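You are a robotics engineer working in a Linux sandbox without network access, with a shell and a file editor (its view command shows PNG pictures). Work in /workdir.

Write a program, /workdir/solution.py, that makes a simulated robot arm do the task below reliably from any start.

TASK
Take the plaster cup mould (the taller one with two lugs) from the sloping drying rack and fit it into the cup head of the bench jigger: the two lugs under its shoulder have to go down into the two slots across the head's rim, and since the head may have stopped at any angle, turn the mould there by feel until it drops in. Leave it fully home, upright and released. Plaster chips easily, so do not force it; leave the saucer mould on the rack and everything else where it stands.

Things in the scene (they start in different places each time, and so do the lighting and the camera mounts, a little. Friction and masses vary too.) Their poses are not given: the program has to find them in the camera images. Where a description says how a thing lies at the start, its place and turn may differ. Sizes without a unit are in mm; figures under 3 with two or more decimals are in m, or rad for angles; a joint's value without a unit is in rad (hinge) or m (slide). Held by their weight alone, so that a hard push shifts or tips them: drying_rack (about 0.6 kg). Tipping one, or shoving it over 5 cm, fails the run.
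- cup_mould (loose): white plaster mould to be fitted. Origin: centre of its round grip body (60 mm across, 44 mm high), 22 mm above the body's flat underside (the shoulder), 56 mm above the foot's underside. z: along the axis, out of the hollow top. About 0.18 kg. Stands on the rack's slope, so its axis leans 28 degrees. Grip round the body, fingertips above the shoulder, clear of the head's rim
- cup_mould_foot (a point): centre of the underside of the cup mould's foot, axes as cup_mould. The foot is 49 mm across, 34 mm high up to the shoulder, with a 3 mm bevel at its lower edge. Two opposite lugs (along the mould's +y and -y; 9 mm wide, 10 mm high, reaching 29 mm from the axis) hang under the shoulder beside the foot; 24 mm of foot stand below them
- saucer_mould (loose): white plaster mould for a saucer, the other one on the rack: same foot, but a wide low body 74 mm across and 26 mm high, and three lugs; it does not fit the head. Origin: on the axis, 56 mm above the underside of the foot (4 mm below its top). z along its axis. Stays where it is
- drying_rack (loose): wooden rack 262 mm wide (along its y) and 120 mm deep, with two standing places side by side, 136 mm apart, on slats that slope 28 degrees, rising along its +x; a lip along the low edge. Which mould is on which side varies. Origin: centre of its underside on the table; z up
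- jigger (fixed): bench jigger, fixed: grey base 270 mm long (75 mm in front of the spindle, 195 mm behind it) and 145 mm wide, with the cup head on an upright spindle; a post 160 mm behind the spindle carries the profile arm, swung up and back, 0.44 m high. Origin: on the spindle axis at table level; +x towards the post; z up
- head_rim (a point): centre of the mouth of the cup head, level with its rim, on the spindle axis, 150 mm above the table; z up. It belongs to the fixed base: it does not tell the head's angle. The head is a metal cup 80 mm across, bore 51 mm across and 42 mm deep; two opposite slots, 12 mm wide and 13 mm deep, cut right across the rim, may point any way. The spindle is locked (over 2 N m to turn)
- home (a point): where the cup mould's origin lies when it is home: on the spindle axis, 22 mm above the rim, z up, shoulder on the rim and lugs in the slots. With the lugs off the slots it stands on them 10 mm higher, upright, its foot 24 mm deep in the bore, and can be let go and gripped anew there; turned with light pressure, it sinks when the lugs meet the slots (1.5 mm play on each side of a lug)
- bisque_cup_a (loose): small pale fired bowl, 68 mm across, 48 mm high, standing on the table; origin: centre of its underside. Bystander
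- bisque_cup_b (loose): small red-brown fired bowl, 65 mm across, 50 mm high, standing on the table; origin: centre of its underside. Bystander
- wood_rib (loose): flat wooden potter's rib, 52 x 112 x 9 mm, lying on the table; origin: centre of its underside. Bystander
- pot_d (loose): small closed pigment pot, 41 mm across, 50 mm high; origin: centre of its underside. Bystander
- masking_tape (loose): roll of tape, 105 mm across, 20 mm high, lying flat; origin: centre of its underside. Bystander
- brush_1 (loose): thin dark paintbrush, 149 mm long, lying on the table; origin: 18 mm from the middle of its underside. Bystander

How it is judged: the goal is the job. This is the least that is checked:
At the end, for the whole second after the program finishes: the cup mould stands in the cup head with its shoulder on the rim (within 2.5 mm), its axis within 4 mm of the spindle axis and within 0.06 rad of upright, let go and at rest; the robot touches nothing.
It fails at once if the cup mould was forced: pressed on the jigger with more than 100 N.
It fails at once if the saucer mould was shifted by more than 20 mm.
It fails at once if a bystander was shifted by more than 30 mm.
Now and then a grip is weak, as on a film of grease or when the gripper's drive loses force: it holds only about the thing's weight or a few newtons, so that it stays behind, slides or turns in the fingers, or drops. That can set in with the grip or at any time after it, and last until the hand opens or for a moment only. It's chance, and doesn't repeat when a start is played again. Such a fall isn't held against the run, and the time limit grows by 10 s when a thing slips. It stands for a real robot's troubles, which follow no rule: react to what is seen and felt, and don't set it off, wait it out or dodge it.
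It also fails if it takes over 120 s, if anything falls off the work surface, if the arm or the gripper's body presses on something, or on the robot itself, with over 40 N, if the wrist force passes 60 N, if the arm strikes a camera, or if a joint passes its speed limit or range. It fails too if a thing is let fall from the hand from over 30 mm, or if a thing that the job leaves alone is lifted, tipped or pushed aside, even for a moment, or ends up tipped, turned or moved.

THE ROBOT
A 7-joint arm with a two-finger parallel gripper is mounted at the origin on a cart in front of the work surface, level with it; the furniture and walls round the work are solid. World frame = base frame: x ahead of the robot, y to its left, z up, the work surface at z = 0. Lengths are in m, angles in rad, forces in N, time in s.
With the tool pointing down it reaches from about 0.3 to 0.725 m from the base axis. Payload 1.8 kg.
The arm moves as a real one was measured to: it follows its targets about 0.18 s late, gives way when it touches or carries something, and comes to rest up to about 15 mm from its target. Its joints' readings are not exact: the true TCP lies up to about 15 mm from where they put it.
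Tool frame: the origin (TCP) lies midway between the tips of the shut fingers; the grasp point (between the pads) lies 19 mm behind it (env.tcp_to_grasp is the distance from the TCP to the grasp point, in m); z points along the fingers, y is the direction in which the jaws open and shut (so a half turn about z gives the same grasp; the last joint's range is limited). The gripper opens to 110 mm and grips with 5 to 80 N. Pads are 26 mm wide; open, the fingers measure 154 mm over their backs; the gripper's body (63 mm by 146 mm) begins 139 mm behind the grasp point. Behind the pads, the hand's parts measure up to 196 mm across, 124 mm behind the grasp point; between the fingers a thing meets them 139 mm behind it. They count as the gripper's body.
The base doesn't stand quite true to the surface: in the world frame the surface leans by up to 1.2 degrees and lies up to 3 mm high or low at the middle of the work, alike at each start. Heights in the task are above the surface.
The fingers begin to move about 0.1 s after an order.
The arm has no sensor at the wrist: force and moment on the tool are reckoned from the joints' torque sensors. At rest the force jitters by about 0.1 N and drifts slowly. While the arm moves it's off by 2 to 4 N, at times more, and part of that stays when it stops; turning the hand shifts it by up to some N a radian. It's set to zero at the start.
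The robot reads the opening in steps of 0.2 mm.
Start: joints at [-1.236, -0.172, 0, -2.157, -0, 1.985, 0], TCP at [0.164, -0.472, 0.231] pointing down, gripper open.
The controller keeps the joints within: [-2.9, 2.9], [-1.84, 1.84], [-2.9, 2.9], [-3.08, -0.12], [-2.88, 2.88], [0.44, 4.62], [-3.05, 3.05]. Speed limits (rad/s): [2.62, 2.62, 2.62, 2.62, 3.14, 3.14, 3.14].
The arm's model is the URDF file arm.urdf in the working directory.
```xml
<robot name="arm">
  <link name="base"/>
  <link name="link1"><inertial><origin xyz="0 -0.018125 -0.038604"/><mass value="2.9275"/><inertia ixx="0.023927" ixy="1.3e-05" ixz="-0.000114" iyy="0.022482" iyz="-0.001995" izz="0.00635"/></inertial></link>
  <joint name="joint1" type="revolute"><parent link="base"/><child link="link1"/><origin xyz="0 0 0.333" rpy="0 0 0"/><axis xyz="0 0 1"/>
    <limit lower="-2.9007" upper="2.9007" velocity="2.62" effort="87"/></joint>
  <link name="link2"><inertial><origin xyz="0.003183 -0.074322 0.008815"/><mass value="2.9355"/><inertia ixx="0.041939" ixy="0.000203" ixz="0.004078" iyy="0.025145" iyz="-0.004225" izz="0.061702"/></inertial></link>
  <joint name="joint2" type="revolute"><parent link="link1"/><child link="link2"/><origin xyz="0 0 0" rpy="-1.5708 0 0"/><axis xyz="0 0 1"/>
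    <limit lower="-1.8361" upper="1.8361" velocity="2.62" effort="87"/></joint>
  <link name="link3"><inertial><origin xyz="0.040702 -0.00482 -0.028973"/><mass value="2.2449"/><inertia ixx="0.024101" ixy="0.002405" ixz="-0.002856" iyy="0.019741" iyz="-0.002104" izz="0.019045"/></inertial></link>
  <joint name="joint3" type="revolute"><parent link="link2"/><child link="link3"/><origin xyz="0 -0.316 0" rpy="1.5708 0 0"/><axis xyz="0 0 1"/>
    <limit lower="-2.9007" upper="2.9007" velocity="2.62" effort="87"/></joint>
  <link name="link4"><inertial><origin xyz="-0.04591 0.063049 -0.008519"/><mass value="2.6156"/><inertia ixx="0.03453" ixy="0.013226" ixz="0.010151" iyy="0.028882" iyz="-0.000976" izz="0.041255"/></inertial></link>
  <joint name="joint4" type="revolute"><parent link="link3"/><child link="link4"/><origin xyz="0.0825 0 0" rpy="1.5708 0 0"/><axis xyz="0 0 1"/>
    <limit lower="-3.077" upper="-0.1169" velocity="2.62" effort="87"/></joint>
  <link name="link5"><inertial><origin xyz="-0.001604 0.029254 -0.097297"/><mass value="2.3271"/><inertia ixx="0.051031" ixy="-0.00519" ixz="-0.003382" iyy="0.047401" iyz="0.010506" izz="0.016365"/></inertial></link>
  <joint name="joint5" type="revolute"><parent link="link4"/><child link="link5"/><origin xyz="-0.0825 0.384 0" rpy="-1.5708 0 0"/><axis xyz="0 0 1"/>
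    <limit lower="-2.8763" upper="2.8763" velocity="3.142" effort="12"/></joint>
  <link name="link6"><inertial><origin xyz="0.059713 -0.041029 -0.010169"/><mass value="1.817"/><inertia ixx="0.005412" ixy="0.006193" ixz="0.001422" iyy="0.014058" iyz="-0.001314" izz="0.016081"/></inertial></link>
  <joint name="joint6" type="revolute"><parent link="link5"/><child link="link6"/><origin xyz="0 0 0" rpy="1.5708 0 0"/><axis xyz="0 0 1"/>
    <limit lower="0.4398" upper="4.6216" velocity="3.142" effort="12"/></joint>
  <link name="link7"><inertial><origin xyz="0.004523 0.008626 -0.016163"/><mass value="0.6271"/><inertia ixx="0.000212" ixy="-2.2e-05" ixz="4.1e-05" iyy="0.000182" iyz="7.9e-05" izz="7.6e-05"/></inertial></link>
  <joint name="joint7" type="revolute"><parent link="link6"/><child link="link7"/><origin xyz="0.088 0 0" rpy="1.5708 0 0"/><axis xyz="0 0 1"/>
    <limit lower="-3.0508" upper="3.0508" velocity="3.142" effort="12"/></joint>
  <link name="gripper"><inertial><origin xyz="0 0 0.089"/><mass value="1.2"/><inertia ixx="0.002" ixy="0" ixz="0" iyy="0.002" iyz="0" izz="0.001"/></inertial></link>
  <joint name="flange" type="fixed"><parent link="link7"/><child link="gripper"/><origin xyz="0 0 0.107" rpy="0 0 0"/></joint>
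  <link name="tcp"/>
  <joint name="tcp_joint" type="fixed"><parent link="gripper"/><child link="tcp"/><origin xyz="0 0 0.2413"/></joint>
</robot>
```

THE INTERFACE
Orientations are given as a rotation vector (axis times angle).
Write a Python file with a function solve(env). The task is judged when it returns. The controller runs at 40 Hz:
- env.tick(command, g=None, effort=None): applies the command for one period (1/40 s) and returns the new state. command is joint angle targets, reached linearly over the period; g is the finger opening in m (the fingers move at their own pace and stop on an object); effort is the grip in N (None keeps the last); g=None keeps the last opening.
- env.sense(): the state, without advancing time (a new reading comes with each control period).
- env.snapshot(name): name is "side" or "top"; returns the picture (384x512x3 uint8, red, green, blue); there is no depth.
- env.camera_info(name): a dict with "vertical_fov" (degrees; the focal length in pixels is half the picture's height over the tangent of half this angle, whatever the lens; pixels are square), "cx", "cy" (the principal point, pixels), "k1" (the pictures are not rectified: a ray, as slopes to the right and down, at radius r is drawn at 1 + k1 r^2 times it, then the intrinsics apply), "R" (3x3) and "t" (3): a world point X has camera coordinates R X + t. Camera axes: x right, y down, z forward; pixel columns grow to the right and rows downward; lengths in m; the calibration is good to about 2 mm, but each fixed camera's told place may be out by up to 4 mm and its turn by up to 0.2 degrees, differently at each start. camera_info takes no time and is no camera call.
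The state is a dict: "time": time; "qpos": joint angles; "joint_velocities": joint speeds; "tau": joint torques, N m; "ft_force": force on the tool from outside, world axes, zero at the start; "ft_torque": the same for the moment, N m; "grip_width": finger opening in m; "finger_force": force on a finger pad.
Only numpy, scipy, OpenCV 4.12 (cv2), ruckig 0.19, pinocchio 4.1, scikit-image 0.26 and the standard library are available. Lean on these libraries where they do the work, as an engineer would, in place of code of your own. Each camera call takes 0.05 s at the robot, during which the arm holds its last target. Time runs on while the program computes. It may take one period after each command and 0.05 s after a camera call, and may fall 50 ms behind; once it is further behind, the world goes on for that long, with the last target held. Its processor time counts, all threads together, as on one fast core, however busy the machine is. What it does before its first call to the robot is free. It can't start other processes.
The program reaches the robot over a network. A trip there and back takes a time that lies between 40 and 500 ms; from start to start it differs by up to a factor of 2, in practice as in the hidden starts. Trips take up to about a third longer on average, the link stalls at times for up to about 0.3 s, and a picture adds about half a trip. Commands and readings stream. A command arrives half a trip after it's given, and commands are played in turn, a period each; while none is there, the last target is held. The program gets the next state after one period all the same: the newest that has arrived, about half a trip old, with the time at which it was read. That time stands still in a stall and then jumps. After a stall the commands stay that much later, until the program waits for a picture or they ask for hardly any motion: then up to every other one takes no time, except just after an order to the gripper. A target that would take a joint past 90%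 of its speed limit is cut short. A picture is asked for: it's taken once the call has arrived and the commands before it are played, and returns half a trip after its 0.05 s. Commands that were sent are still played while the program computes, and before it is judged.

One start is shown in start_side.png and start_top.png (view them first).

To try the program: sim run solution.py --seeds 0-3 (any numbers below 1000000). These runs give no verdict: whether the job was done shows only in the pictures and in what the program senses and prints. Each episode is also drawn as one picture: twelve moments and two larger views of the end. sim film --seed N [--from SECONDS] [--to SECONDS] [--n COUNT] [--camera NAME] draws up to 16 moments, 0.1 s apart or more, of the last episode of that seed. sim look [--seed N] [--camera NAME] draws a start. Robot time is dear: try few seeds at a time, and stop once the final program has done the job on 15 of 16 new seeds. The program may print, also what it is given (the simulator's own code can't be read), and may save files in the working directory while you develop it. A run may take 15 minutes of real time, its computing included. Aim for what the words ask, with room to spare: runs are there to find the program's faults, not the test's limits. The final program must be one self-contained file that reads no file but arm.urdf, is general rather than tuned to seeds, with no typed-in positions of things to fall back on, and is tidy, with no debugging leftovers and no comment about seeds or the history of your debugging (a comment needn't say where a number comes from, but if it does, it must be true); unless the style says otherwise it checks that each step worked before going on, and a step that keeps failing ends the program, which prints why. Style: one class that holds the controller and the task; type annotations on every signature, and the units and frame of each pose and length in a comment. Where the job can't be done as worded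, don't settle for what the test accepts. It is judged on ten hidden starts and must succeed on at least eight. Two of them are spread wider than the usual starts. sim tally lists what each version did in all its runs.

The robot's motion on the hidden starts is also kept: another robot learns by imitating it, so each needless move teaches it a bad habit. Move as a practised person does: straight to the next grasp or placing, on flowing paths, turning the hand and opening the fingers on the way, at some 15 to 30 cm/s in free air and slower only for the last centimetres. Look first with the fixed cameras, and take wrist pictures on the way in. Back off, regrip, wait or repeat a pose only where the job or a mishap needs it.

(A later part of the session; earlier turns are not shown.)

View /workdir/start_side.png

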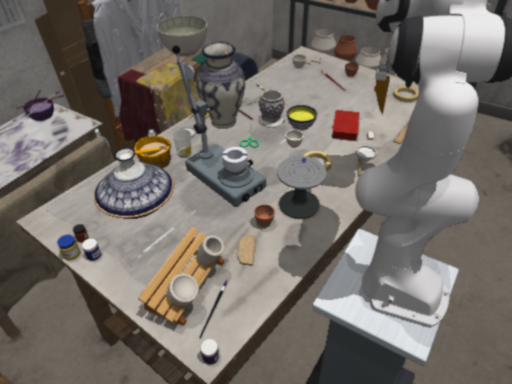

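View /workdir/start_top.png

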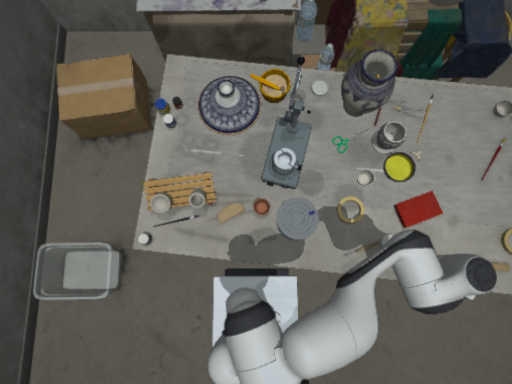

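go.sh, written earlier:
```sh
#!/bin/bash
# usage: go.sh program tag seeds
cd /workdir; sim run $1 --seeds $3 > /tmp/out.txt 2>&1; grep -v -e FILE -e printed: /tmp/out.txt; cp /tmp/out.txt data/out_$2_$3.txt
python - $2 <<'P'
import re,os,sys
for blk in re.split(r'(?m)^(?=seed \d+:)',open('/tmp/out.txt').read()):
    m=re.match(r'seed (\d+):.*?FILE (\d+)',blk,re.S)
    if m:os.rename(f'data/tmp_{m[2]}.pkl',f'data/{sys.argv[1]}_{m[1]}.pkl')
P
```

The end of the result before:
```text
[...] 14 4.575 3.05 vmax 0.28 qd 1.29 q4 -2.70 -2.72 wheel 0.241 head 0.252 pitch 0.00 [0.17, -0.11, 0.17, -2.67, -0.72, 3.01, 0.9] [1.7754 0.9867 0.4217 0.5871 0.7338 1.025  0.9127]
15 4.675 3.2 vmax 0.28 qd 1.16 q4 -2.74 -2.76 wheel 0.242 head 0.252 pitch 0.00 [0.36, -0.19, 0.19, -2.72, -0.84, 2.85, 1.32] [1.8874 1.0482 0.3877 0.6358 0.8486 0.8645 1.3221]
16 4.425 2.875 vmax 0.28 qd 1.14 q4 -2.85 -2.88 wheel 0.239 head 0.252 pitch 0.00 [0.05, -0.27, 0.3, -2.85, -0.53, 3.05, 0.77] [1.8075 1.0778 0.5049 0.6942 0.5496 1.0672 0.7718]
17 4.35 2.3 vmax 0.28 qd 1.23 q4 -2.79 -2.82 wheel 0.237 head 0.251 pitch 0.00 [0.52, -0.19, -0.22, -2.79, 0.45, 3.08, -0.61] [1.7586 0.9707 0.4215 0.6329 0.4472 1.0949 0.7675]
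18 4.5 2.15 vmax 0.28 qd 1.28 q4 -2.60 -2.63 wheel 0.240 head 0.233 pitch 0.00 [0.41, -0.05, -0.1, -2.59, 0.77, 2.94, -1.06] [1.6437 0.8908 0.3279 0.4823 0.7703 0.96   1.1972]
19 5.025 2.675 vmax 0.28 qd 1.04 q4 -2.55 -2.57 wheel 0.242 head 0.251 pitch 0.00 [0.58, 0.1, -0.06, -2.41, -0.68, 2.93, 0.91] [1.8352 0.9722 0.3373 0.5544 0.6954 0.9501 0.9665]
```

```bash
cd /workdir; sed -i 's/if quality > 0.55 else None/if quality > 0.6 and height > -0.0035 else None/' solution.py; dev/go.sh dev/wrap.py v2 7-12
```

```text
seed 7: ran (21.16 s, 0.28 s of it while the program computed)
  peaks (forces smoothed over 0.04 s; joint_speed as a share of its limit): {'wrist_N': 13.44, 'joint_speed': 0.31}
    0.6 pick 
    6.6 carry sole [-134.8  460.9 -103. ] j/s[0.8 0. ] j/t[0.1 0.1]
    10.1 aim sole [ 6.4  1.5 51.5] held [  0.5   0.  -15.1] pitch 0.00 j/s[-1.1  0.2] j/t[-0.2 -1.1] m/s[ 0.2 -0.5] m/s[ 0.2 -0.5]
    12.1 down sole [ 1.5  0.  -7. ]
    16.1 felt sole [  1.9  -3.6 -26.5]
    17.0 caught sole [  0.   -3.6 -29.2] lug 0.6 way 1
    17.8 home 0.0104 sole [  0.   -2.7 -36.9]
    19.8 height 0.0033 1.34 
seed 8: ran (18.09 s, 0.27 s of it while the program computed)
  peaks (forces smoothed over 0.04 s; joint_speed as a share of its limit): {'wrist_N': 7.7, 'joint_speed': 0.33}
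    0.9 pick 
    7.2 carry sole [  18.5  332.  -103. ] j/s[ 1.1 -0.2] j/t[ 1.2 -0.4]
    10.6 aim sole [ 4.2 -2.7 50.1] held [ -0.3   0.  -13.1] pitch 0.00 j/s[ 0.1 -0.1] j/t[ 0.1 -0.6] m/s[-0.1 -0.3] m/s[-0.2 -0.3]
    12.7 down sole [  1.8  -1.8 -25.3]
    13.8 caught sole [ -0.1  -1.5 -28.1] lug 0.9 way -1
    14.6 home 0.0104 sole [  1.7  -2.1 -35.7]
    16.6 height 0.0003 1.13 
seed 9: ran (20.84 s, 0.28 s of it while the program computed)
  peaks (forces smoothed over 0.04 s; joint_speed as a share of its limit): {'wrist_N': 13.42, 'joint_speed': 0.36}
    0.8 pick 
    6.8 carry sole [ -34.5  284.2 -100.9] j/s[-0.6  0.2] j/t[-1.2 -1.8]
    9.9 aim sole [ 4.7  1.3 49.5] held [ -0.    0.  -13.4] pitch 0.01 j/s[-0.7  0.2] j/t[-0.9 -0.2] m/s[0.6 0.1] m/s[-0.  -0.2]
    12.0 down sole [ 3.3 -1.3 -6.2]
    15.6 felt sole [  2.1  -3.5 -25.4]
    16.6 caught sole [  0.1  -3.3 -27.9] lug 0.5 way -1
    17.4 home 0.0102 sole [ -0.   -4.7 -35.5]
    19.4 height 0.0015 1.46 
seed 10: ran (23.59 s, 0.27 s of it while the program computed)
  peaks (forces smoothed over 0.04 s; joint_speed as a share of its limit): {'wrist_N': 12.83, 'joint_speed': 0.35}
    0.9 pick 
    6.9 carry sole [-132.2  223.5  -99.6] j/s[-0.2  0.5] j/t[-0.7  0. ]
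    10.6 aim sole [ 6.   1.2 50.2] held [  0.5   0.  -13. ] pitch 0.07 j/s[-0.4  0.4] j/t[ 0.3 -0.4] m/s[0.1 0. ] m/s[-0.1  0.1]
    12.6 down sole [ 2.6 -1.2 -6.1]
    18.2 felt sole [  3.9  -3.8 -25.7]
    19.2 caught sole [  1.5  -3.8 -29. ] lug 1.7 way 1
    19.9 home 0.0097 sole [  1.3  -4.9 -35.4]
    22.1 height 0.0008 1.51 
seed 11: ran (18.43 s, 0.26 s of it while the program computed)
  peaks (forces smoothed over 0.04 s; joint_speed as a share of its limit): {'wrist_N': 13.15, 'joint_speed': 0.35}
    0.6 pick 
    6.0 carry sole [  65.5  162.2 -101.8] j/s[-0.2  0.8] j/t[-0.6 -0.4]
    8.6 aim sole [-0.6 -4.1 48.2] held [ -1.2   0.  -12.2] pitch 0.01 j/s[ 0.2 -0.1] j/t[-0.1 -0.5] m/s[ 1.2 -0.2] m/s[ 1.6 -0.1]
    10.6 down sole [ 5.1 -1.2 -7.3]
    13.6 felt sole [  2.2  -2.  -26.5]
    14.5 caught sole [  0.4  -1.1 -29.3] lug 0.1 way -1
    15.2 home 0.0153 sole [  0.6  -1.8 -41.8]
    17.0 height -0.0005 1.50 
seed 12: ran (17.42 s, 0.28 s of it while the program computed)
  peaks (forces smoothed over 0.04 s; joint_speed as a share of its limit): {'wrist_N': 7.3, 'joint_speed': 0.37}
    0.9 pick 
    6.7 carry sole [ -67.4  216.7 -100.9] j/s[-0.5  1.2] j/t[-0.8 -0.2]
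    9.9 aim sole [ 3.6 -2.4 50.8] held [  0.2   0.  -13.5] pitch 0.00 j/s[-0.2  0.1] j/t[0.6 0.6] m/s[ 0.8 -0.2] m/s[ 0.7 -0.2]
    12.1 down sole [  1.3  -1.2 -25.4]
    13.0 caught sole [  0.1  -0.9 -29.4] lug 2.5 way 1
    13.8 home 0.0103 sole [ -0.3  -1.5 -35.6]
    16.0 height -0.0005 1.86 
seed 7 drawn, picture: /workdir/pics/film_34_7.png
seed 8 drawn, picture: /workdir/pics/film_34_8.png
seed 9 drawn, picture: /workdir/pics/film_34_9.png
seed 10 drawn, picture: /workdir/pics/film_34_10.png
seed 11 drawn, picture: /workdir/pics/film_34_11.png
seed 12 drawn, picture: /workdir/pics/film_34_12.png
6 run
```

```bash
cd /workdir; cat > dev/tr.py <<'E'
import sys;sys.path[:0]=['/workdir/dev']
from ana import *
pan=[]
for n in sys.argv[1:]:
    d=rd(n);m=[m for m in d['marks'] if m['tag']=='aim'][0];f=restore(d,m);L=d['log'][m['i']:];t=[l['time'] for l in L]
    g=lambda k:np.array([1e3*((f.hand(l[k])*f.held()).act(S.SOLE*S.Z)-f.estimate['head']) for l in L]);P,R=g('qpos'),g('ref')
    tilt=np.array([(f.hand(l['qpos'])*f.held()).rotation[:2,2]-S.UP[:2] for l in L])
    pan+=[(n+' xy (red,green; ref blue,black)',t,np.r_[P.T[:2],R.T[:2]]),('z',t,np.clip([P[:,2],R[:,2]],-50,10)),('F',t,np.array([l['ft_force']-L[0]['ft_force'] for l in L]).T),('T, tilt*30',t,np.r_[np.array([l['ft_torque']-L[0]['ft_torque'] for l in L]).T,30*tilt.T])]
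plot(pan,'/tmp/b.png',H=140)
E
python dev/tr.py v2_9 v2_10 v2_11
```

View /tmp/b.png

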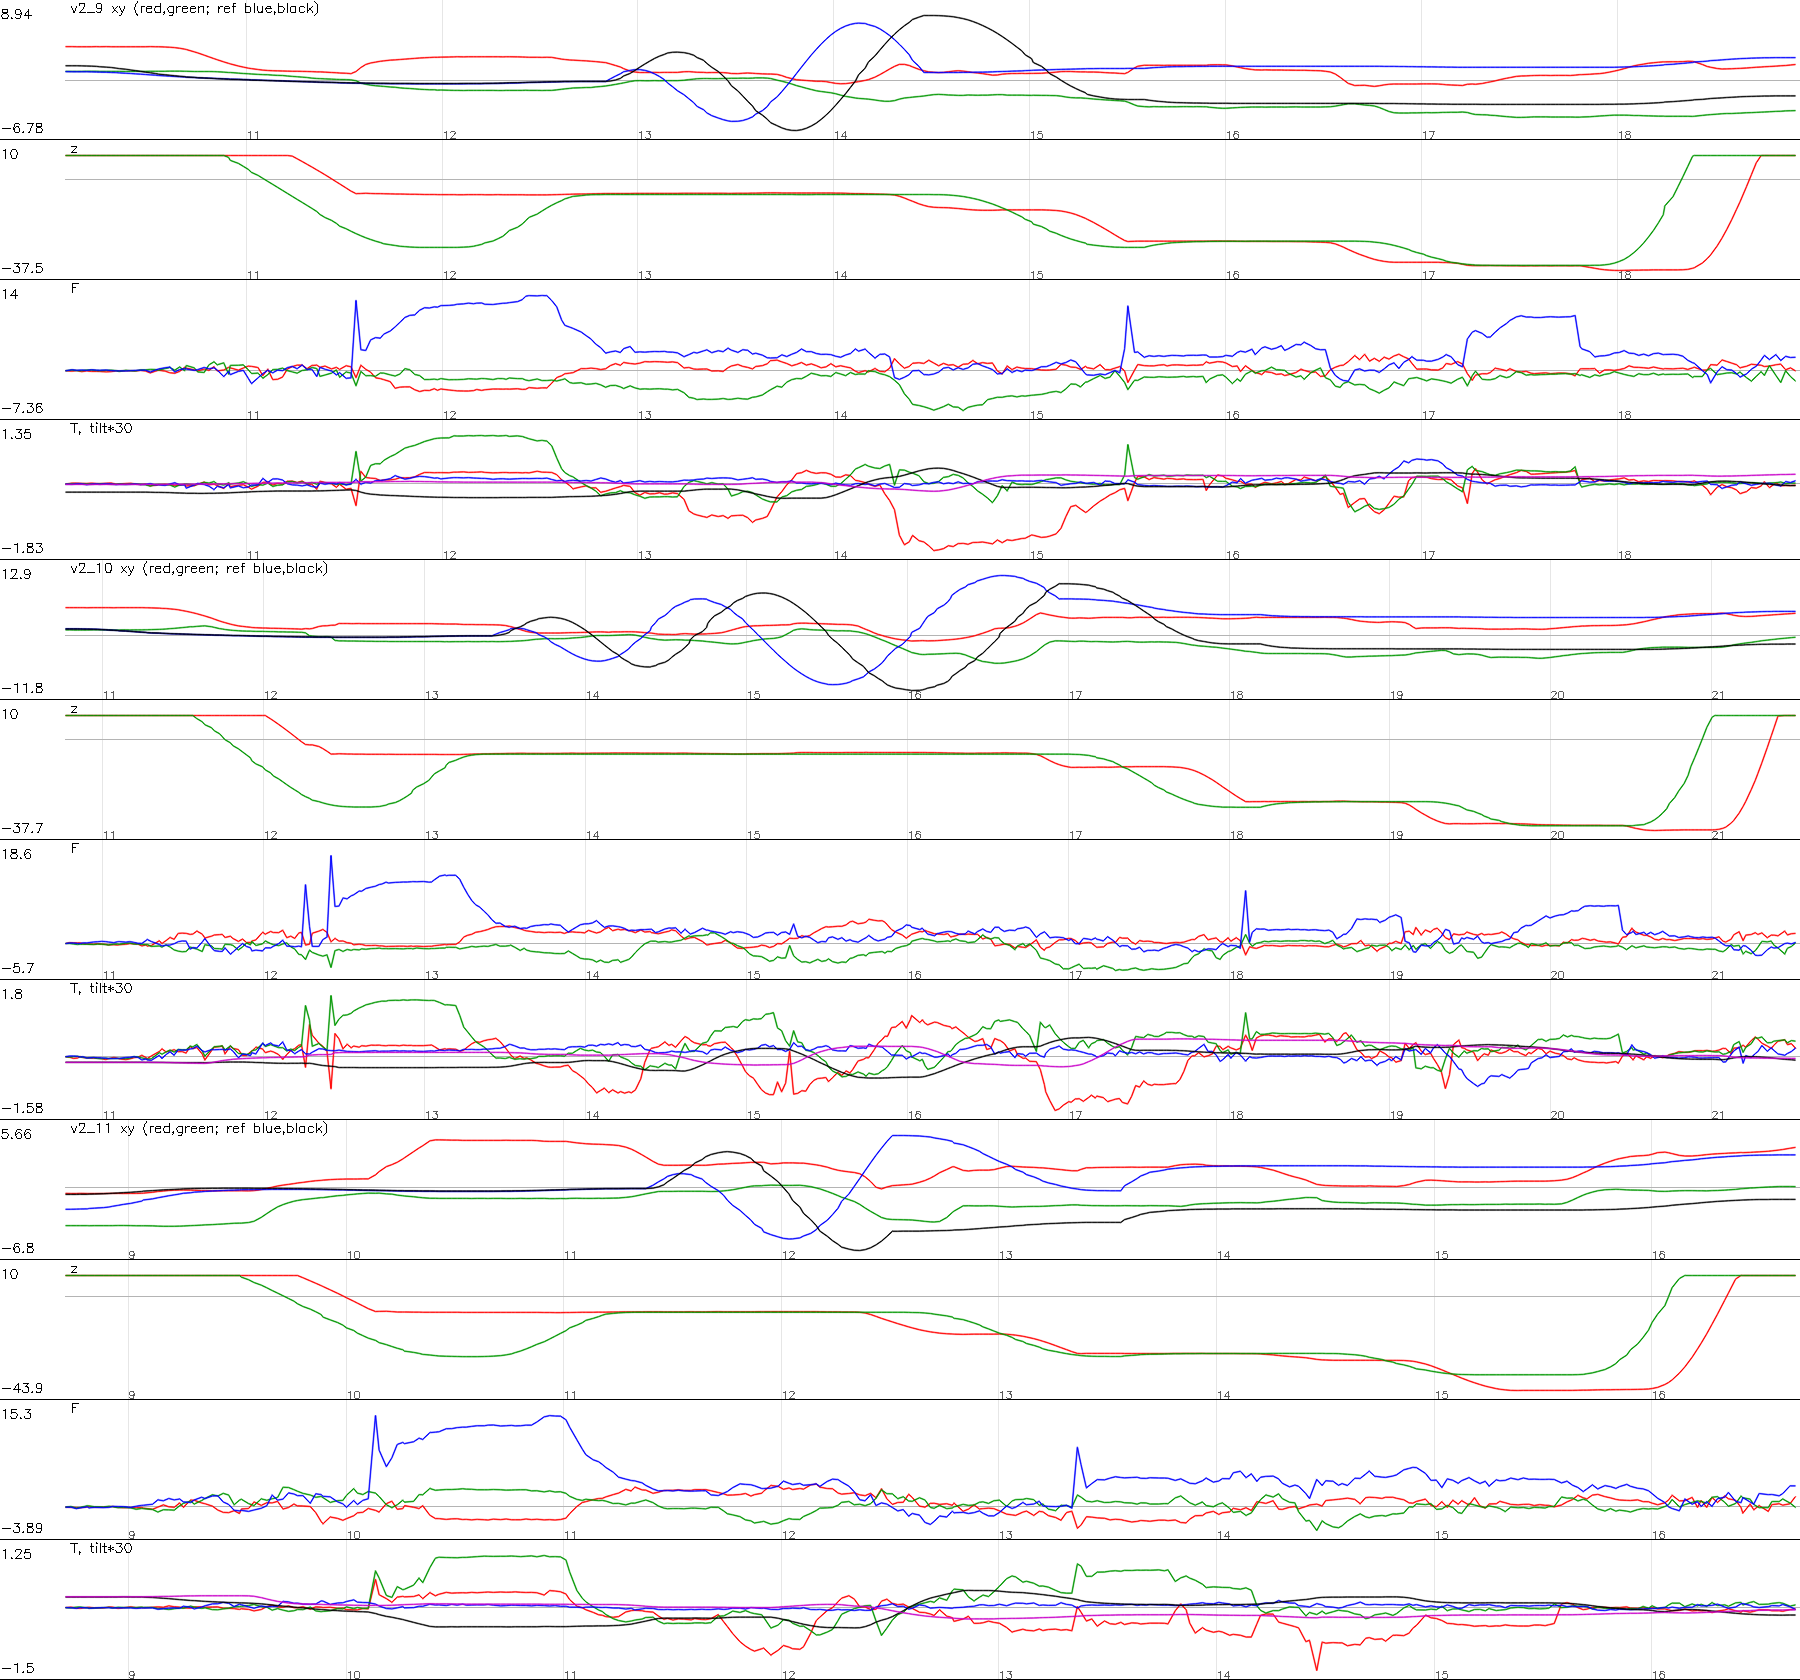

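```bash
cd /workdir; python - <<'E'
s=open('dev/obs.py').read()
s=s.replace("def sg(c,p,s,sp):O.append((kind[0],c,np.array(f.state['qpos']),f.project(c,p())+s));so(c,p,s,sp)","def sg(n,c,p,s,sp):O.append((kind[0],c,np.array(f.state['qpos']),f.project(c,p())+s));so(n,c,p,s,sp)").replace("f.find_mould","f.find_on_rack")
a=s.index("            n=f.fit_held");b=s.index("\n",a)
s=s[:a]+"            kind[0]='mould';k0=len(O);f.sight_held(im);O[k0:]=[('mould','side',O[-1][2],(O[-1][3]*40+O[-2][3]*15)/55)]"+s[b:]
s=s.replace("(v>.4)","(v>.25)").replace("if ok.sum()>10:","if ok.sum()>8 and name!='v1_5':").replace("ok&=abs(h-np.median(h[ok]))<.0015","ok&=abs(h-np.median(h[ok&(abs(h+.025)<.006)]))<.0007").replace("4).astype","3).astype").replace("ok=(h<-.014)","ok=(h<-.018)")
s=s.replace("kind[0]='fingers';f.sight","if name in('v2_11',) and not held and p is d['pics'][-1]:pass\n        kind[0]='fingers';f.sight")
open('dev/obs.py','w').write(s)
s=open('dev/glob_fit.py').read()
s=s.replace("q=q+P['mq']","q=q+S.READING_ERROR+P['mq']").replace("SQ=.006,SM=.008","SQ=.0015,SM=.006").replace("[dict(SQ=.001),dict(SQ=.003),dict(SM=0),dict(SQ=.003,SF=.0003),dict(SQ=.003,SB=.005),dict(SQ=.003,SM=0,SF=.0003)]:run(**k,verbose=False)","[dict(SQ=.0003),dict(SQ=.003),dict(SF=.0003),dict(SB=.005)]:run(**k,verbose=False)")
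s=s.replace("        if show:print({k:","        if show or show is None:print({k:").replace("r0=res(x,verbose)","r0=res(x,verbose or None)")
open('dev/glob_fit.py','w').write(s)
E
python dev/obs.py && python dev/glob_fit.py
```

```text
e1_5 18 False
v0_3 18 True
v0_4 12 False
v0_5 12 False
v1_4 10 True
v1_5 10 False
v1_6 10 True
v1_7 10 False
v2_10 10 True
v2_11 10 True
v2_12 10 True
v2_7 10 True
v2_8 10 True
v2_9 10 True
e1_5 dq [ 0.  -0.1 -0.3 -0.1 -0.2  0.5  0. ] cam [ 0.   0.4  0.1  0.1 -0.2 -0.6] [ 0.2  0.2  0.5 -0.1  0.   0.6] held  
     cup[ 0. -0.] cup[-0.1 -0.1] hea[-0.1 -0. ] hea[0.  0.1] fin[-0.1 -0.3] cap[-0.2 -0.2] fin[ 0.1 -0.1] cap[0.1 0.1] fin[-0.1 -0.1] cap[0.2 0.2] fin[-0.2  0.3] cap[ 0.3 -0. ] fin[-0.2  0.2] cap[ 0.  -0.2] fin[0.  0.4] cap[-0.1 -0.2] fin[-0.1  0.2] cap[ 0.  -0.1]
v0_3 dq [ 0.5 -0.6  0.4  0.2 -0.8  0.1 -0. ] cam [ 0.1  0.4 -0.8  1.1  0.2 -0.4] [-0.3  0.7 -0.1 -0.2  1.1 -0.4] held [  0.8   0.  -16.6] 
     cup[-0.1  0. ] cup[0.1 0.1] hea[-0.1  0. ] hea[0.1 0. ] fin[0.1 0.5] cap[-0.1  0. ] fin[ 0.3 -0.1] cap[0.1 0.2] fin[ 0.1 -0.9] cap[-0.  -0.4] fin[ 0.1 -1. ] cap[-0.1 -0.1] fin[-0.1  0.2] cap[-0.1 -0.1] fin[-0.1  0.2] cap[-0.1 -0. ] fin[0.1 0.7] cap[-0.3 -0. ] [ 0.8 -0.1 -0.1] [-0.7  0.4  0. ] [-1.   0.1 -0.7]
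v0_4 dq [-0.8  0.3 -0.6 -0.4  0.3 -0.  -0. ] cam [-0.2  0.6  1.2 -0.6 -0.6 -0.6] [ 1.1 -0.3  0.6 -1.1  0.1  1.3] held [  0.7   0.  -14.6] 
     cup[0. 0.] cup[-0.1 -0.1] hea[-0.2  0. ] hea[0.1 0.2] fin[0.1 0.1] cap[ 0.  -0.1] fin[ 0.4 -0.7] cap[-0.1 -0.1] fin[0.1 0.1] cap[-0.   0.2] fin[-0.1 -0.2] cap[-0.  -0.1]
v0_5 dq [ 0.  -0.1 -0.3 -0.1 -0.2  0.5  0. ] cam [ 0.   0.4  0.1  0.1 -0.2 -0.6] [ 0.2  0.2  0.5 -0.1  0.   0.6] held [  0.   0. -15.] 
     cup[ 0. -0.] cup[-0.1 -0.1] hea[-0.1 -0. ] hea[0.  0.1] fin[-0.   0.1] cap[ 0.1 -0. ] fin[ 0.4 -0.2] cap[ 0.2 -0.1] fin[-0.  -0.3] cap[-0.1 -0.1] fin[ 0.  -0.4] cap[-0.2 -0. ]
v1_4 dq [-0.8  0.3 -0.6 -0.4  0.3 -0.  -0. ] cam [-0.2  0.6  1.2 -0.6 -0.6 -0.6] [ 1.1 -0.3  0.6 -1.1  0.1  1.3] held [  0.9   0.  -12.9] 
     cup[0. 0.] cup[-0.1 -0.1] hea[-0.2  0. ] hea[0.1 0.2] fin[0.  0.1] cap[ 0.  -0.2] fin[-0.   0.3] mou[ 0.2 -0. ] cap[-0.2  0. ] fin[-0.   0.2] [ 0.9 -0.5  0.3] [ 0.6 -1.2  0.3] [-0.3 -0.9 -0.1]
v1_5 dq [ 0.  -0.1 -0.3 -0.1 -0.2  0.5  0. ] cam [ 0.   0.4  0.1  0.1 -0.2 -0.6] [ 0.2  0.2  0.5 -0.1  0.   0.6] held [  0.1   0.  -14.9] 
     cup[ 0. -0.] cup[-0.1 -0.1] hea[-0.1 -0. ] hea[0.  0.1] fin[-0.2  0.2] cap[0.1 0.2] fin[0.2 0.3] mou[ 0.2 -0.1] cap[-0.1  0.5] fin[0.  0.1]
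v1_6 dq [ 0.  -0.3  0.   0.5 -0.2  0.2 -0. ] cam [-0.3  0.1 -0.1 -0.1 -0.1  0.1] [-0.1  0.4 -0.6 -0.1  0.4 -0.3] held [ -1.    0.  -10.1] 
     cup[ 0.  -0.2] cup[-0.1  0.1] hea[-0.   0.2] hea[ 0.2 -0.1] fin[-0.1  0.3] cap[-0.1 -0.1] fin[-0.1 -0.1] mou[0.2 0.2] cap[-0.  -0.2] fin[-0.2 -0.3] [0.4 0.6 1. ] [-0.4  0.6  1. ] [-0.7  0.   0.5]
v1_7 dq [ 0.2  0.2  0.5 -0.5  0.7 -0.4  0. ] cam [-0.2 -0.1  0.1  0.1 -0.4 -0.4] [-0.1  0.3 -0.1  0.3 -0.2  0.3] held [ -1.2   0.  -15.8] 
     cup[-0.  0.] cup[ 0. -0.] hea[-0. -0.] hea[-0.  0.] fin[0. 0.] cap[-0.1 -0. ] fin[0.1 0.1] mou[ 0.2 -0.2] cap[0.2 0. ] fin[-0.4  0.1]
v2_10 dq [ 0.1  0.5  0.2 -0.1  0.7 -0.  -0. ] cam [-0.2 -0.8  0.8 -0.8 -0.7 -0.4] [-0.1  0.3 -0.   0.  -0.3  0.5] held [  1.    0.  -13.5] 
     cup[0.1 0.1] cup[-0.1 -0.1] hea[0.  0.1] hea[-0.   0.1] fin[-0.2 -0.2] cap[0.2 0. ] fin[-0.1 -0.1] mou[-0.1 -0.1] cap[ 0.5 -0.1] fin[-0.   0.3] [ 2.1 -0.7  0.6] [ 1.2 -0.6  0.3] [ 1.1 -0.4 -0.3]
v2_11 dq [-0.1 -0.6 -0.1  0.6 -0.8 -0.9 -0. ] cam [-1.4 -0.8 -0.5  0.5 -1.3  0.2] [ 1.3  0.3  0.4 -1.1  0.4  0. ] held [ -1.8   0.  -13.2] 
     cup[-0.4 -0. ] cup[0.1 0.1] hea[ 0.1 -0.2] hea[-0.  0.] fin[0.4 0.2] cap[-0.1  0.1] fin[-0.1  0. ] mou[0.5 0. ] cap[-0.1 -0.1] fin[-0.1  0.3] [ 0.6  0.7 -0.1] [ 0.2  0.9 -0.6] [-0.3  1.1 -1.2]
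v2_12 dq [ 0.1  0.1  0.1  0.   0.3  0.1 -0. ] cam [-0.4 -0.4  0.3 -0.2 -0.6 -0.3] [ 0.2 -0.2  0.2  0.2 -0.5  0.5] held [  0.    0.  -13.9] 
     cup[0. 0.] cup[-0.1 -0.2] hea[-0.1 -0.1] hea[0.  0.1] fin[0.1 0.1] cap[-0.  0.] fin[-0.3  0.1] mou[ 0.1 -0.1] cap[0.3 0.5] fin[-0.1  0.2] [0.4 0.3 0.3] [-0.1  0.4  0.1] [-0.4  0.5 -0.7]
v2_7 dq [ 0.2  0.2  0.5 -0.5  0.7 -0.4  0. ] cam [-0.2 -0.1  0.1  0.1 -0.4 -0.4] [-0.1  0.3 -0.1  0.3 -0.2  0.3] held [ -0.1   0.  -16.1] 
     cup[-0.  0.] cup[ 0. -0.] hea[-0. -0.] hea[-0.  0.] fin[0.3 0. ] cap[0.1 0.3] fin[-0.1 -0. ] mou[ 0.1 -0.1] cap[ 0.3 -0.1] fin[-0.   0.1] [ 0.1 -1.1  0.3] [-0.1 -1.  -0.1] [-0.6 -0.8 -0.8]
v2_8 dq [-0.5  0.1 -0.5 -0.2 -0.1  0.  -0. ] cam [ 0.2  1.2 -0.8  0.9  0.6  0. ] [-0.   0.3 -0.2  0.   0.2 -0.1] held [ -0.7   0.  -12.7] 
     cup[ 0. -0.] cup[-0.  0.] hea[0.  0.1] hea[ 0. -0.] fin[ 0.1 -0. ] cap[ 0.1 -0. ] fin[0.2 0.1] mou[-0.1 -0.1] cap[-0. -0.] fin[-0.2 -0.2] [0.7 0.2 0.2] [0.1 0.4 0.1] [-0.   0.3 -0.3]
v2_9 dq [ 0.3  0.3  0.4  0.2  0.5 -0.1  0. ] cam [-0.4 -0.9  1.5 -1.4 -1.  -0.3] [-1.4 -0.2 -0.2  0.7  0.1  0.5] held [  0.1   0.  -14.2] 
     cup[ 0. -0.] cup[-0.  -0.1] hea[-0.1  0.2] hea[0.1 0.1] fin[ 0.2 -0.2] cap[-0.1 -0.7] fin[-0.1 -0.2] mou[ 0.1 -0.2] cap[-0.2  0. ] fin[-0.1  0.5] [ 1.  -0.8  0.6] [ 0.6 -0.7  0.5] [ 0.3 -0.7 -0.1]
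{'mq': [-0.55, -1.39, 1.55, 1.48, 5.95, -9.21, -0.36], 'cap': [-0.65, -1.27, -0.64], 'fz': [0.44], 'flex': [0.0, -0.0, -0.0, -0.0, -0.0, 0.0, -0.0], 'cupz': [1.0], 'base': [-0.0, -0.0, -0.0]}
{'SQ': 0.0015, 'SM': 0.006, 'SF': 0, 'SB': 0} chi2 166.5 n 401  -2logL 813.1
{'mq': [-0.65, -1.43, 1.9, 1.62, 5.92, -9.78, -0.42], 'cap': [-0.76, -1.2, -0.53], 'fz': [0.44], 'flex': [0.0, -0.0, -0.0, 0.0, 0.0, 0.0, -0.0], 'cupz': [0.96], 'base': [0.0, -0.0, 0.0]}
{'SQ': 0.0003, 'SM': 0.006, 'SF': 0, 'SB': 0} chi2 173.3 n 401  -2logL 802.5
{'mq': [-0.59, -1.49, 1.41, 1.19, 5.81, -8.41, -0.31], 'cap': [-0.47, -1.29, -0.67], 'fz': [0.46], 'flex': [-0.0, -0.0, -0.0, 0.0, -0.0, 0.0, -0.0], 'cupz': [1.03], 'base': [-0.0, -0.0, 0.0]}
{'SQ': 0.003, 'SM': 0.006, 'SF': 0, 'SB': 0} chi2 160.0 n 401  -2logL 831.3
{'mq': [-0.28, -3.41, 2.03, 2.84, 4.95, -8.68, -0.37], 'cap': [-0.43, -0.98, -0.38], 'fz': [0.18], 'flex': [0.0, 0.04, 0.02, 0.1, -0.0, 0.04, -0.0], 'cupz': [1.4], 'base': [-0.0, 0.0, -0.0]}
{'SQ': 0.0015, 'SM': 0.006, 'SF': 0.0003, 'SB': 0} chi2 164.4 n 401  -2logL 816.6
{'mq': [-0.18, -1.51, 1.92, 0.04, 5.19, -8.69, -0.34], 'cap': [-1.01, -1.12, 0.13], 'fz': [1.35], 'flex': [-0.0, -0.0, 0.0, -0.0, 0.0, 0.0, -0.0], 'cupz': [1.1], 'base': [0.65, -0.59, 1.51]}
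{'SQ': 0.0015, 'SM': 0.006, 'SF': 0, 'SB': 0.005} chi2 164.7 n 401  -2logL 819.6
```

```bash
cd /workdir; cat > dev/ed.py <<'E'
s=open('/workdir/solution.py').read()
def rep(a,b):
    global s
    assert s.count(a)>=1,a
    s=s.replace(a,b)
def between(a,b,new):
    global s
    i=s.index(a);j=s.index(b,i);s=s[:i]+new+s[j:]
def save():open('/workdir/solution.py','w').write(s)
E
python - <<'E'
import sys;sys.path.insert(0,'dev')
from ed import *
rep("[2.3, 1.4, 2.7, -9.2, 6.7, -1.9, -0.9]","[1.7, 0.0, 4.5, -7.6, 12.6, -11.4, -1.3]")
rep("np.full(7, 0.003)","np.full(7, 0.002)")
rep("0.068, 0.119]","0.068, 0.120]")
rep("FINGER_END = -0.0035","FINGER_END = -0.003")
rep("CAP_CENTRE, CAP_RADIUS = np.array([0.0, 0.0, -0.420]), 0.033","CAP_CENTRE, CAP_RADIUS = np.array([-0.0007, -0.0012, -0.4206]), 0.033  # with the last joint at zero")
rep('''        hand, joints = self.hand(), np.array(self.state["qpos"])
        pixels, normals = self.trace("top"''','''        joints = np.r_[self.state["qpos"][:6], 0.0]
        hand = self.hand(joints)
        pixels, normals = self.trace("top"''')
rep('''            step = jacobian.T @ np.linalg.solve(jacobian @ jacobian.T + 1e-5 * np.eye(6), error)''','''            eased = jacobian * JOINT_EASE
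            step = eased.T @ np.linalg.solve(eased @ jacobian.T + 1e-5 * np.eye(6), error)''')
rep("READING_ERROR =","JOINT_EASE = np.array([1, 1, 1, 1, 1, 1, 30])  # how readily each joint is used in short moves\nREADING_ERROR =")
rep("import BSpline, CubicSpline","import BSpline, CubicSpline, PchipInterpolator")
between("    def plan(","    def wait(",'''    def follow(self, path: Array, speeds: Array | float, stop: Callable[[], bool] = lambda: False) -> bool:
        """Runs smoothly through joints (rad) at TCP speeds (m/s); brakes and returns False if stop() says so."""
        if (path < JOINT_LOW).any() or (path > JOINT_HIGH).any():
            raise RuntimeError("a move would take a joint past its range")
        steps = np.linalg.norm(np.diff([self.hand(q).translation for q in path], axis=0), axis=1) + 1e-6
        spans = ((steps / speeds) ** 4 + ((np.diff(path, axis=0) / JOINT_RATE) ** 4).sum(axis=1)) ** 0.25
        clock = np.r_[0, np.cumsum(spans)]
        joints_at = CubicSpline(clock, path)
        easing = ruckig.InputParameter(1)
        easing.target_position = [clock[-1]]
        easing.max_velocity, easing.max_acceleration, easing.max_jerk = [1.0], [2.5], [14.0]
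        timer, now = ruckig.Ruckig(1, PERIOD), ruckig.OutputParameter(1)
        stopped, running = False, True
        while running:
            running = timer.update(easing, now) == ruckig.Result.Working
            now.pass_to_input(easing)
            self.tick(joints_at(np.clip(now.new_position[0], 0, clock[-1])))
            if not stopped and stop():
                stopped = True
                easing.control_interface = ruckig.ControlInterface.Velocity
        return not stopped

    def travel(self, goal: Array, via: Sequence[Array], stop: Callable[[], bool] = lambda: False) -> bool:
        """Makes a long move to joints (rad), the TCP drawn towards points (world frame, m) on the way."""
        corners = np.array([self.hand(self.reference).translation, *via, self.hand(goal).translation])
        degree = min(3, len(corners) - 1)
        knots = np.r_[np.zeros(degree), np.linspace(0, 1, len(corners) - degree + 1), np.ones(degree)]
        points = BSpline(knots, corners, degree)(np.linspace(0, 1, 30))
        along = np.r_[0, np.cumsum(np.linalg.norm(np.diff(points, axis=0), axis=1) + 1e-6)]
        share = along[:, None] / along[-1]
        blend = self.reference + share ** 2 * (3 - 2 * share) * (goal - self.reference)
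        path = [self.nearest_joints(pin.SE3(self.hand(q).rotation, p), q) for p, q in zip(points, blend)]
        return self.follow(np.array(path), FAST, stop)

    def move(self, poses: Sequence[pin.SE3], speeds: Sequence[float]) -> None:
        """Makes a short move through hand poses (world frame, m), to each at its speed (m/s)."""
        start = self.hand(self.reference)
        stations = np.array([np.r_[p.translation, pin.log3(p.rotation @ start.rotation.T)] for p in (start, *poses)])
        along = np.r_[0, np.cumsum(np.linalg.norm(np.diff(stations[:, :3], axis=0), axis=1) + 1e-3)]
        places = np.linspace(0, along[-1], 8 * len(poses))
        path = [self.reference]
        for station in PchipInterpolator(along, stations)(places[1:]):
            path.append(self.nearest_joints(pin.SE3(pin.exp3(station[3:]) @ start.rotation, station[:3]), path[-1]))
        self.follow(np.array(path), np.interp(places[1:], (along[1:] + along[:-1]) / 2, speeds))

''')
rep("FAST, SLOW = 0.28, 0.05  # m/s","FAST, NEAR, SLOW = 0.28, 0.14, 0.05  # m/s: in free air, near things, into contact\nJOINT_RATE = 1.2  # rad/s\nLEAN = 0.07  # rad, of the mould as it enters the bore")
rep("self.follow(self.plan(self.nearest_joints(ready, joints), FAST, self.route(ready.translation)))","self.travel(self.nearest_joints(ready, joints), self.route(ready.translation))")
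rep("self.move(self.grasp_pose(pitch), 0.12)","self.move([self.grasp_pose(pitch)], [NEAR])")
rep("arrived = self.follow(self.plan(self.posture(goal), FAST, via), lambda: not self.gripping())","arrived = self.travel(self.posture(goal), via, lambda: not self.gripping())")
between("    def over_head(","    def route(",'''    def over_head(self, yaw: float, height: float, ahead: float = 0.0, lean: float = 0.0) -> pin.SE3:
        """Hand pose (world frame, m) that holds the mould over the bore, its sole a height (m) above the rim.

        The sole is ahead (m) of the axis and the mould leans (rad) the same way: away from the
        robot and across the side camera's line of sight, along which places are known best.
        """
        forward = self.upright(self.facing()) @ X
        sole = pin.SE3(pin.exp3(lean * np.cross(UP, forward)) @ self.upright(yaw), self.estimate["head"] + height * UP + ahead * forward)
        return sole * pin.SE3(np.eye(3), -SOLE * Z) * self.held().inverse()

    def facing(self) -> float:
        """The mould's yaw (rad, world frame) at the head with which the jaws lie along the side camera's line of sight."""
        sight = self.eye("side") - self.estimate["head"]
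        return np.arctan2(sight[1], sight[0]) - np.pi / 2

''')
between('''        sight = self.eye("side") - self.estimate["head"]
        facing =''','        to_slots','        facing = self.facing()  # near this yaw a slip in the fingers shows best\n')
rep("facing + 0.7), HOVER)","facing + 0.7), HOVER, 0.0, LEAN)")
between('        self.mark("aim")','        self.mark("down")','''        self.mark("aim")
        self.lower()
''')
rep('''    def feel_for_bore(''','''    def lower(self) -> None:
        """Leads with one edge of the foot: sets it inside the mouth, slides it to the wall and straightens up."""
        stations = ((0.012, -0.003, LEAN), (-0.004, -0.003, LEAN), (-0.014, 0.006, LEAN), (ON_LUGS - 0.004, 0.0, 0.0))
        self.move([self.over_head(self.entry_yaw, *station) for station in stations], [NEAR, SLOW, 0.7 * SLOW, SLOW])
        self.settle()

    def feel_for_bore(''')
rep("self.move(self.over_head(self.entry_yaw, HOVER), 0.12)","self.move([self.over_head(self.entry_yaw, HOVER, 0.0, LEAN)], [NEAR])")
rep("self.move(middle, 0.1)","self.move([middle], [NEAR])")
rep("self.move(pin.SE3(middle.rotation, felt), SLOW)","self.move([pin.SE3(middle.rotation, felt)], [SLOW])")
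rep("self.follow(self.plan(self.nearest_joints(goal, self.reference), 0.15, self.route(goal.translation)))","self.move([goal], [NEAR])")
rep("self.reference - np.eye(7)[6] * rate * PERIOD","self.reference")
rep("self.move(turned(angle - np.clip(behind, -0.08, 0.08), felt - LUG_HEIGHT * UP), SLOW)","self.move([turned(angle - np.clip(behind, -0.08, 0.08), felt - LUG_HEIGHT * UP)], [SLOW])")
rep("self.move(self.shifted(self.hand(self.reference), 0.09 * UP), 0.2)","self.move([self.shifted(self.hand(self.reference), 0.09 * UP)], [0.2])")
save()
E
cat > dev/e2.py <<'E'
import sys;sys.path[:0]=['/workdir/dev']
from wrap import *
class T(Dev):
    def turn(s):
        h=s.estimate['head'].copy();R=s.upright(s.facing())
        for d in [(0,0),(2,0),(-2,0),(0,2),(0,-2),(0,4),(0,-4),(4,0),(-4,0),(2,3),(-2,3),(2,-3),(-2,-3),(0,6),(0,-6)]:
            s.estimate['head']=h+R@[d[0]/1e3,d[1]/1e3,0]
            s.move([s.over_head(s.entry_yaw,-.005),s.over_head(s.entry_yaw,.025,0,S.LEAN)],[.1,.1]);i=len(s.env.log);s.lower()
            print(d,np.round(1e3*R.T@((s.hand()*s.held()).act(S.SOLE*S.Z)-h),1))
        raise RuntimeError('end')
def solve(env):run(env,T)
E
dev/go.sh dev/e2.py x2 9-10
```

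```text
seed 9: ran (60.58 s, 0.36 s of it while the program computed)
  peaks (forces smoothed over 0.04 s; joint_speed as a share of its limit): {'wrist_N': 11.56, 'joint_speed': 0.38}
    0.8 pick 
    6.7 carry sole [ -34.8  284.1 -100.2] j/s[-0.8 -0. ] j/t[-0.9 -1.6]
    9.9 aim sole [ 4.7  0.6 49.5] held [  0.1   0.  -13.7] pitch 0.00 j/s[-0.7 -0.1] j/t[-0.4 -0.3] m/s[ 0.1 -0. ] m/s[0.1 0. ]
    12.4 down sole [  1.3  -1.7 -23.5]
    (0, 0) [  0.6  -2.  -23.5]
    (2, 0) [  0.9  -2.4 -23.4]
    (-2, 0) [ -0.5  -1.9 -23.6]
    (0, 2) [  0.2  -1.8 -23.5]
    (0, -2) [  0.6  -2.8 -23.5]
    (0, 4) [  0.   -1.8 -23.5]
    (0, -4) [  0.2  -3.9 -23.6]
    (4, 0) [ 4.6 -3.5 -4. ]
    (-4, 0) [ -0.9  -2.3 -23.6]
    (2, 3) [ 4.7 -3.  -3.9]
    (-2, 3) [ -0.4  -1.9 -23.6]
    (2, -3) [  0.9  -3.  -23.5]
    (-2, -3) [ -0.6  -3.6 -23.6]
    (0, 6) [ 3.5 -1.5 -3.9]
    (0, -6) [-1.1 -6.7 -4.3]
    stopped: end
seed 10: ran (62.33 s, 0.33 s of it while the program computed)
  peaks (forces smoothed over 0.04 s; joint_speed as a share of its limit): {'wrist_N': 11.97, 'joint_speed': 0.34}
    0.9 pick 
    6.8 carry sole [-132.3  223.5  -99. ] j/s[-0.7  0.2] j/t[-0.4 -0.1]
    10.6 aim sole [ 5.4  1.  49.3] held [  0.6   0.  -11.9] pitch 0.07 j/s[-0.3  0.3] j/t[ 0.2 -0.2] m/s[0.5 0.5] m/s[0.1 0.6]
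    12.9 down sole [  2.   -0.1 -22. ]
    (0, 0) [  2.   -1.1 -22. ]
    (2, 0) [  2.5  -1.4 -22. ]
    (-2, 0) [  1.2  -1.2 -21.9]
    (0, 2) [  1.7  -1.  -21.9]
    (0, -2) [  1.9  -1.9 -22. ]
    (0, 4) [  1.8  -1.  -21.8]
    (0, -4) [  1.7  -3.  -22.1]
    (4, 0) [ 4.6 -2.  -2.9]
    (-4, 0) [  0.7  -1.6 -21.9]
    (2, 3) [ 4.5 -0.9 -2.7]
    (-2, 3) [  1.2  -1.1 -21.8]
    (2, -3) [  2.6  -2.3 -22.1]
    (-2, -3) [  0.8  -2.6 -22.1]
    (0, 6) [ 4.1  0.5 -2.4]
    (0, -6) [ 2.2 -5.3 -3.4]
    stopped: end
seed 9 drawn, picture: /workdir/pics/film_36_9.png
seed 10 drawn, picture: /workdir/pics/film_36_10.png
2 run
```

```bash
cd /workdir; python - <<'E'
import sys;sys.path.insert(0,'dev')
from ed import *
between('        self.mark("aim")','    def turn(','''        self.mark("aim")
        # Lead with one edge of the foot: set it inside the mouth, slide it to the wall and straighten up.
        stations = ((0.012, -0.004, LEAN), (-0.004, -0.004, LEAN), (-0.014, 0.005, LEAN), (ON_LUGS - 0.004, 0.0, 0.0))
        aside = self.upright(self.facing()) @ AIMS[self.tries["insert"] - 1]
        self.move([self.shifted(self.over_head(self.entry_yaw, *station), aside) for station in stations],
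                  [NEAR, SLOW, 0.7 * SLOW, SLOW])
        self.settle()
        self.mark("down")
        if not self.gripping():
            return self.recover
        if self.sole_height() > ON_LUGS / 2:
            self.move([self.over_head(self.entry_yaw, HOVER, 0.0, LEAN)], [NEAR])
            return self.insert
        held = self.held()
        if held.rotation[2, 2] > -np.cos(0.15) or held.translation[2] > 0.005:  # too askew or too near the tips to turn
            self.let_go()
            self.seen_in_head(LUG_HEIGHT)
            return self.regrip
        return self.turn

    def seen_in_head(self, height: float) -> None:
        """Notes that the mould stands in the head, a height (m) above home, with its x along the hand's."""
        jaws = self.hand(self.reference).rotation[:, 1]
        axes = self.upright(np.arctan2(jaws[0], -jaws[1]))
        self.place_mould(pin.SE3(axes, self.estimate["head"] + (height - SHOULDER) * UP), [0.001] * 3)

    def regrip(self) -> Step:
        """Takes a fresh, straight grip on the mould where it stands in the head."""
        self.move([self.grasp_pose(0.0)], [NEAR])
        if not self.close():
            return self.recover
        if self.sole_height() < ON_LUGS / 2:
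            return self.turn
        self.push = MOULD_WEIGHT * Z
        self.move([self.over_head(self.entry_yaw, HOVER, 0.0, LEAN)], [NEAR])
        return self.insert

''')
between('''        height = self.height_in_head(self.look("side"))''','    def run(','''        height = self.height_in_head(self.look("side"))
        if height is None:
            return self.recover
        self.seen_in_head(height)
        return None if height < LUG_HEIGHT / 2 else self.regrip

    def recover(self) -> Step | None:
        """Finds the mould again after it has left the fingers."""
        self.let_go()
        hand = self.hand(self.reference)
        clear = self.above_table(hand.translation, TRAVEL_HEIGHT - 0.04)
        if clear[2] > hand.translation[2] + 0.02:
            self.move([pin.SE3(hand.rotation, clear)], [FAST])
        picture = self.look("side")
        shift, quality = self.fit_ring("side", picture, self.mould() * pin.SE3(np.eye(3), TOP * Z), (BODY_RADIUS, HOLLOW_RADIUS))
        self.mark(f"ring {shift} {quality:.2f}")
        self.travel(self.start_joints, self.route(self.hand(self.start_joints).translation))
        pictures = {camera: self.look(camera) for camera in CAMERAS}
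        raise RuntimeError("lost")

''')
rep('''        tries: Counter[str] = Counter()\n''','')
rep("tries[step.__name__]","self.tries[step.__name__]")
rep("> TRIES or","> len(AIMS) or")
rep("TRIES = 4  # of any one step\n","""# m, across and along the side camera's line of sight: where to aim at each try. No step gets more tries.
AIMS = np.array([[0, 0, 0], [-4, 0, 0], [-1, -5, 0], [-1, 5, 0], [5, 0, 0], [0, 0, 0]]) * 1e-3
""")
rep("        self.start_joints =","        self.tries: Counter[str] = Counter()  # of each step\n        self.start_joints =")
rep("[0, 0.005], [0.002, 0.01], [3, 21], 3)","[0, 0.015], [0.003, 0.021], [5, 29], 3)")
save()
E
cat > dev/e3.py <<'E'
import sys;sys.path[:0]=['/workdir/dev']
from wrap import *
class T(Dev):
    n=-1
    def carry(s):
        if s.n<0:
            s.n=0;s.at=int(np.random.default_rng(int(abs(s.cameras['side']['t'][0])*1e7)).integers(5,85));print('drop at tick',s.at)
        return super().carry()
    def tick(s,q):
        g=s.opening
        if s.n>=0:
            s.n+=1
            if s.at<=s.n<s.at+9:s.opening=.064
        super().tick(q);s.opening=g
def solve(env):run(env,T)
E
dev/go.sh dev/e3.py d1 13-20
```

```text
seed 13: ran (14.5 s, 0.17 s of it while the program computed)
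  peaks (forces smoothed over 0.04 s; joint_speed as a share of its limit): {'wrist_N': 4.26, 'joint_speed': 0.32}
    0.6 pick 
    6.2 carry sole [  -3.3  323.2 -102.1] j/s[ 0.5 -0.4] j/t[0.4 0.1]
    drop at tick 79
    9.1 recover 
    10.0 ring [-2.     -6.4167] 0.65 
    stopped: lost
seed 14: ran (15.42 s, 0.18 s of it while the program computed)
  peaks (forces smoothed over 0.04 s; joint_speed as a share of its limit): {'wrist_N': 2.87, 'joint_speed': 0.36}
    0.7 pick 
    6.6 carry sole [ -28.7  402.7 -102.3] j/s[0.1 0.2] j/t[-1.2 -0.1]
    drop at tick 78
    9.7 recover 
    10.6 ring [-2.3333  6.0833] 0.60 
    stopped: lost
seed 15: ran (14.83 s, 0.18 s of it while the program computed)
  peaks (forces smoothed over 0.04 s; joint_speed as a share of its limit): {'wrist_N': 2.83, 'joint_speed': 0.37}
    0.6 pick 
    6.6 carry sole [ -83.2  381.7 -101.9] j/s[-0.   0.9] j/t[-0.7  0. ]
    drop at tick 50
    9.0 recover 
    9.9 ring [-4.      5.1667] 0.65 
    stopped: lost
seed 16: ran (14.87 s, 0.17 s of it while the program computed)
  peaks (forces smoothed over 0.04 s; joint_speed as a share of its limit): {'wrist_N': 3.16, 'joint_speed': 0.32}
    0.8 pick 
    6.8 carry sole [ -88.6  334.  -101. ] j/s[ 1.  -1.3] j/t[ 0.8 -0.2]
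    drop at tick 11
    8.4 recover 
    9.5 ring [0.0417 0.0417] 1.78 
    stopped: lost
seed 17: ran (14.68 s, 0.18 s of it while the program computed)
  peaks (forces smoothed over 0.04 s; joint_speed as a share of its limit): {'wrist_N': 3.71, 'joint_speed': 0.36}
    0.7 pick 
    6.5 carry sole [ -63.7  294.3 -101. ] j/s[ 1.3 -0. ] j/t[0.5 0.9]
    drop at tick 45
    8.8 recover 
    9.8 ring [-5.1667  5.8333] 0.55 
    stopped: lost
seed 18: ran (14.69 s, 0.2 s of it while the program computed)
  peaks (forces smoothed over 0.04 s; joint_speed as a share of its limit): {'wrist_N': 3.79, 'joint_speed': 0.36}
    0.7 pick 
    6.7 carry sole [ -21.2  254.1 -100.9] j/s[-0.3  0.6] j/t[-0.6 -0.3]
    drop at tick 51
    8.9 recover 
    9.8 ring [-6.6667  7.25  ] 0.52 
    stopped: lost
seed 19: ran (14.78 s, 0.17 s of it while the program computed)
  peaks (forces smoothed over 0.04 s; joint_speed as a share of its limit): {'wrist_N': 3.27, 'joint_speed': 0.31}
    0.6 pick 
    6.8 carry sole [ -31.4  435.4 -103. ] j/s[-1.   0.3] j/t[-0.8 -1.1]
    drop at tick 40
    8.9 recover 
    9.8 ring [ 5.25   -6.5833] 0.47 
    stopped: lost
seed 20: ran (15.8 s, 0.18 s of it while the program computed)
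  peaks (forces smoothed over 0.04 s; joint_speed as a share of its limit): {'wrist_N': 4.19, 'joint_speed': 0.33}
    0.7 pick 
    6.9 carry sole [-165.9  502.  -101.5] j/s[ 0.9 -1.7] j/t[ 1.6 -0.8]
    drop at tick 76
    10.0 recover 
    11.0 ring [-3.9167  2.4167] 0.78 
    stopped: lost
seed 13 drawn, picture: /workdir/pics/film_44_13.png
seed 14 drawn, picture: /workdir/pics/film_44_14.png
seed 15 drawn, picture: /workdir/pics/film_44_15.png
seed 16 drawn, picture: /workdir/pics/film_44_16.png
seed 17 drawn, picture: /workdir/pics/film_44_17.png
seed 18 drawn, picture: /workdir/pics/film_44_18.png
seed 19 drawn, picture: /workdir/pics/film_44_19.png
seed 20 drawn, picture: /workdir/pics/film_44_20.png
8 run
```

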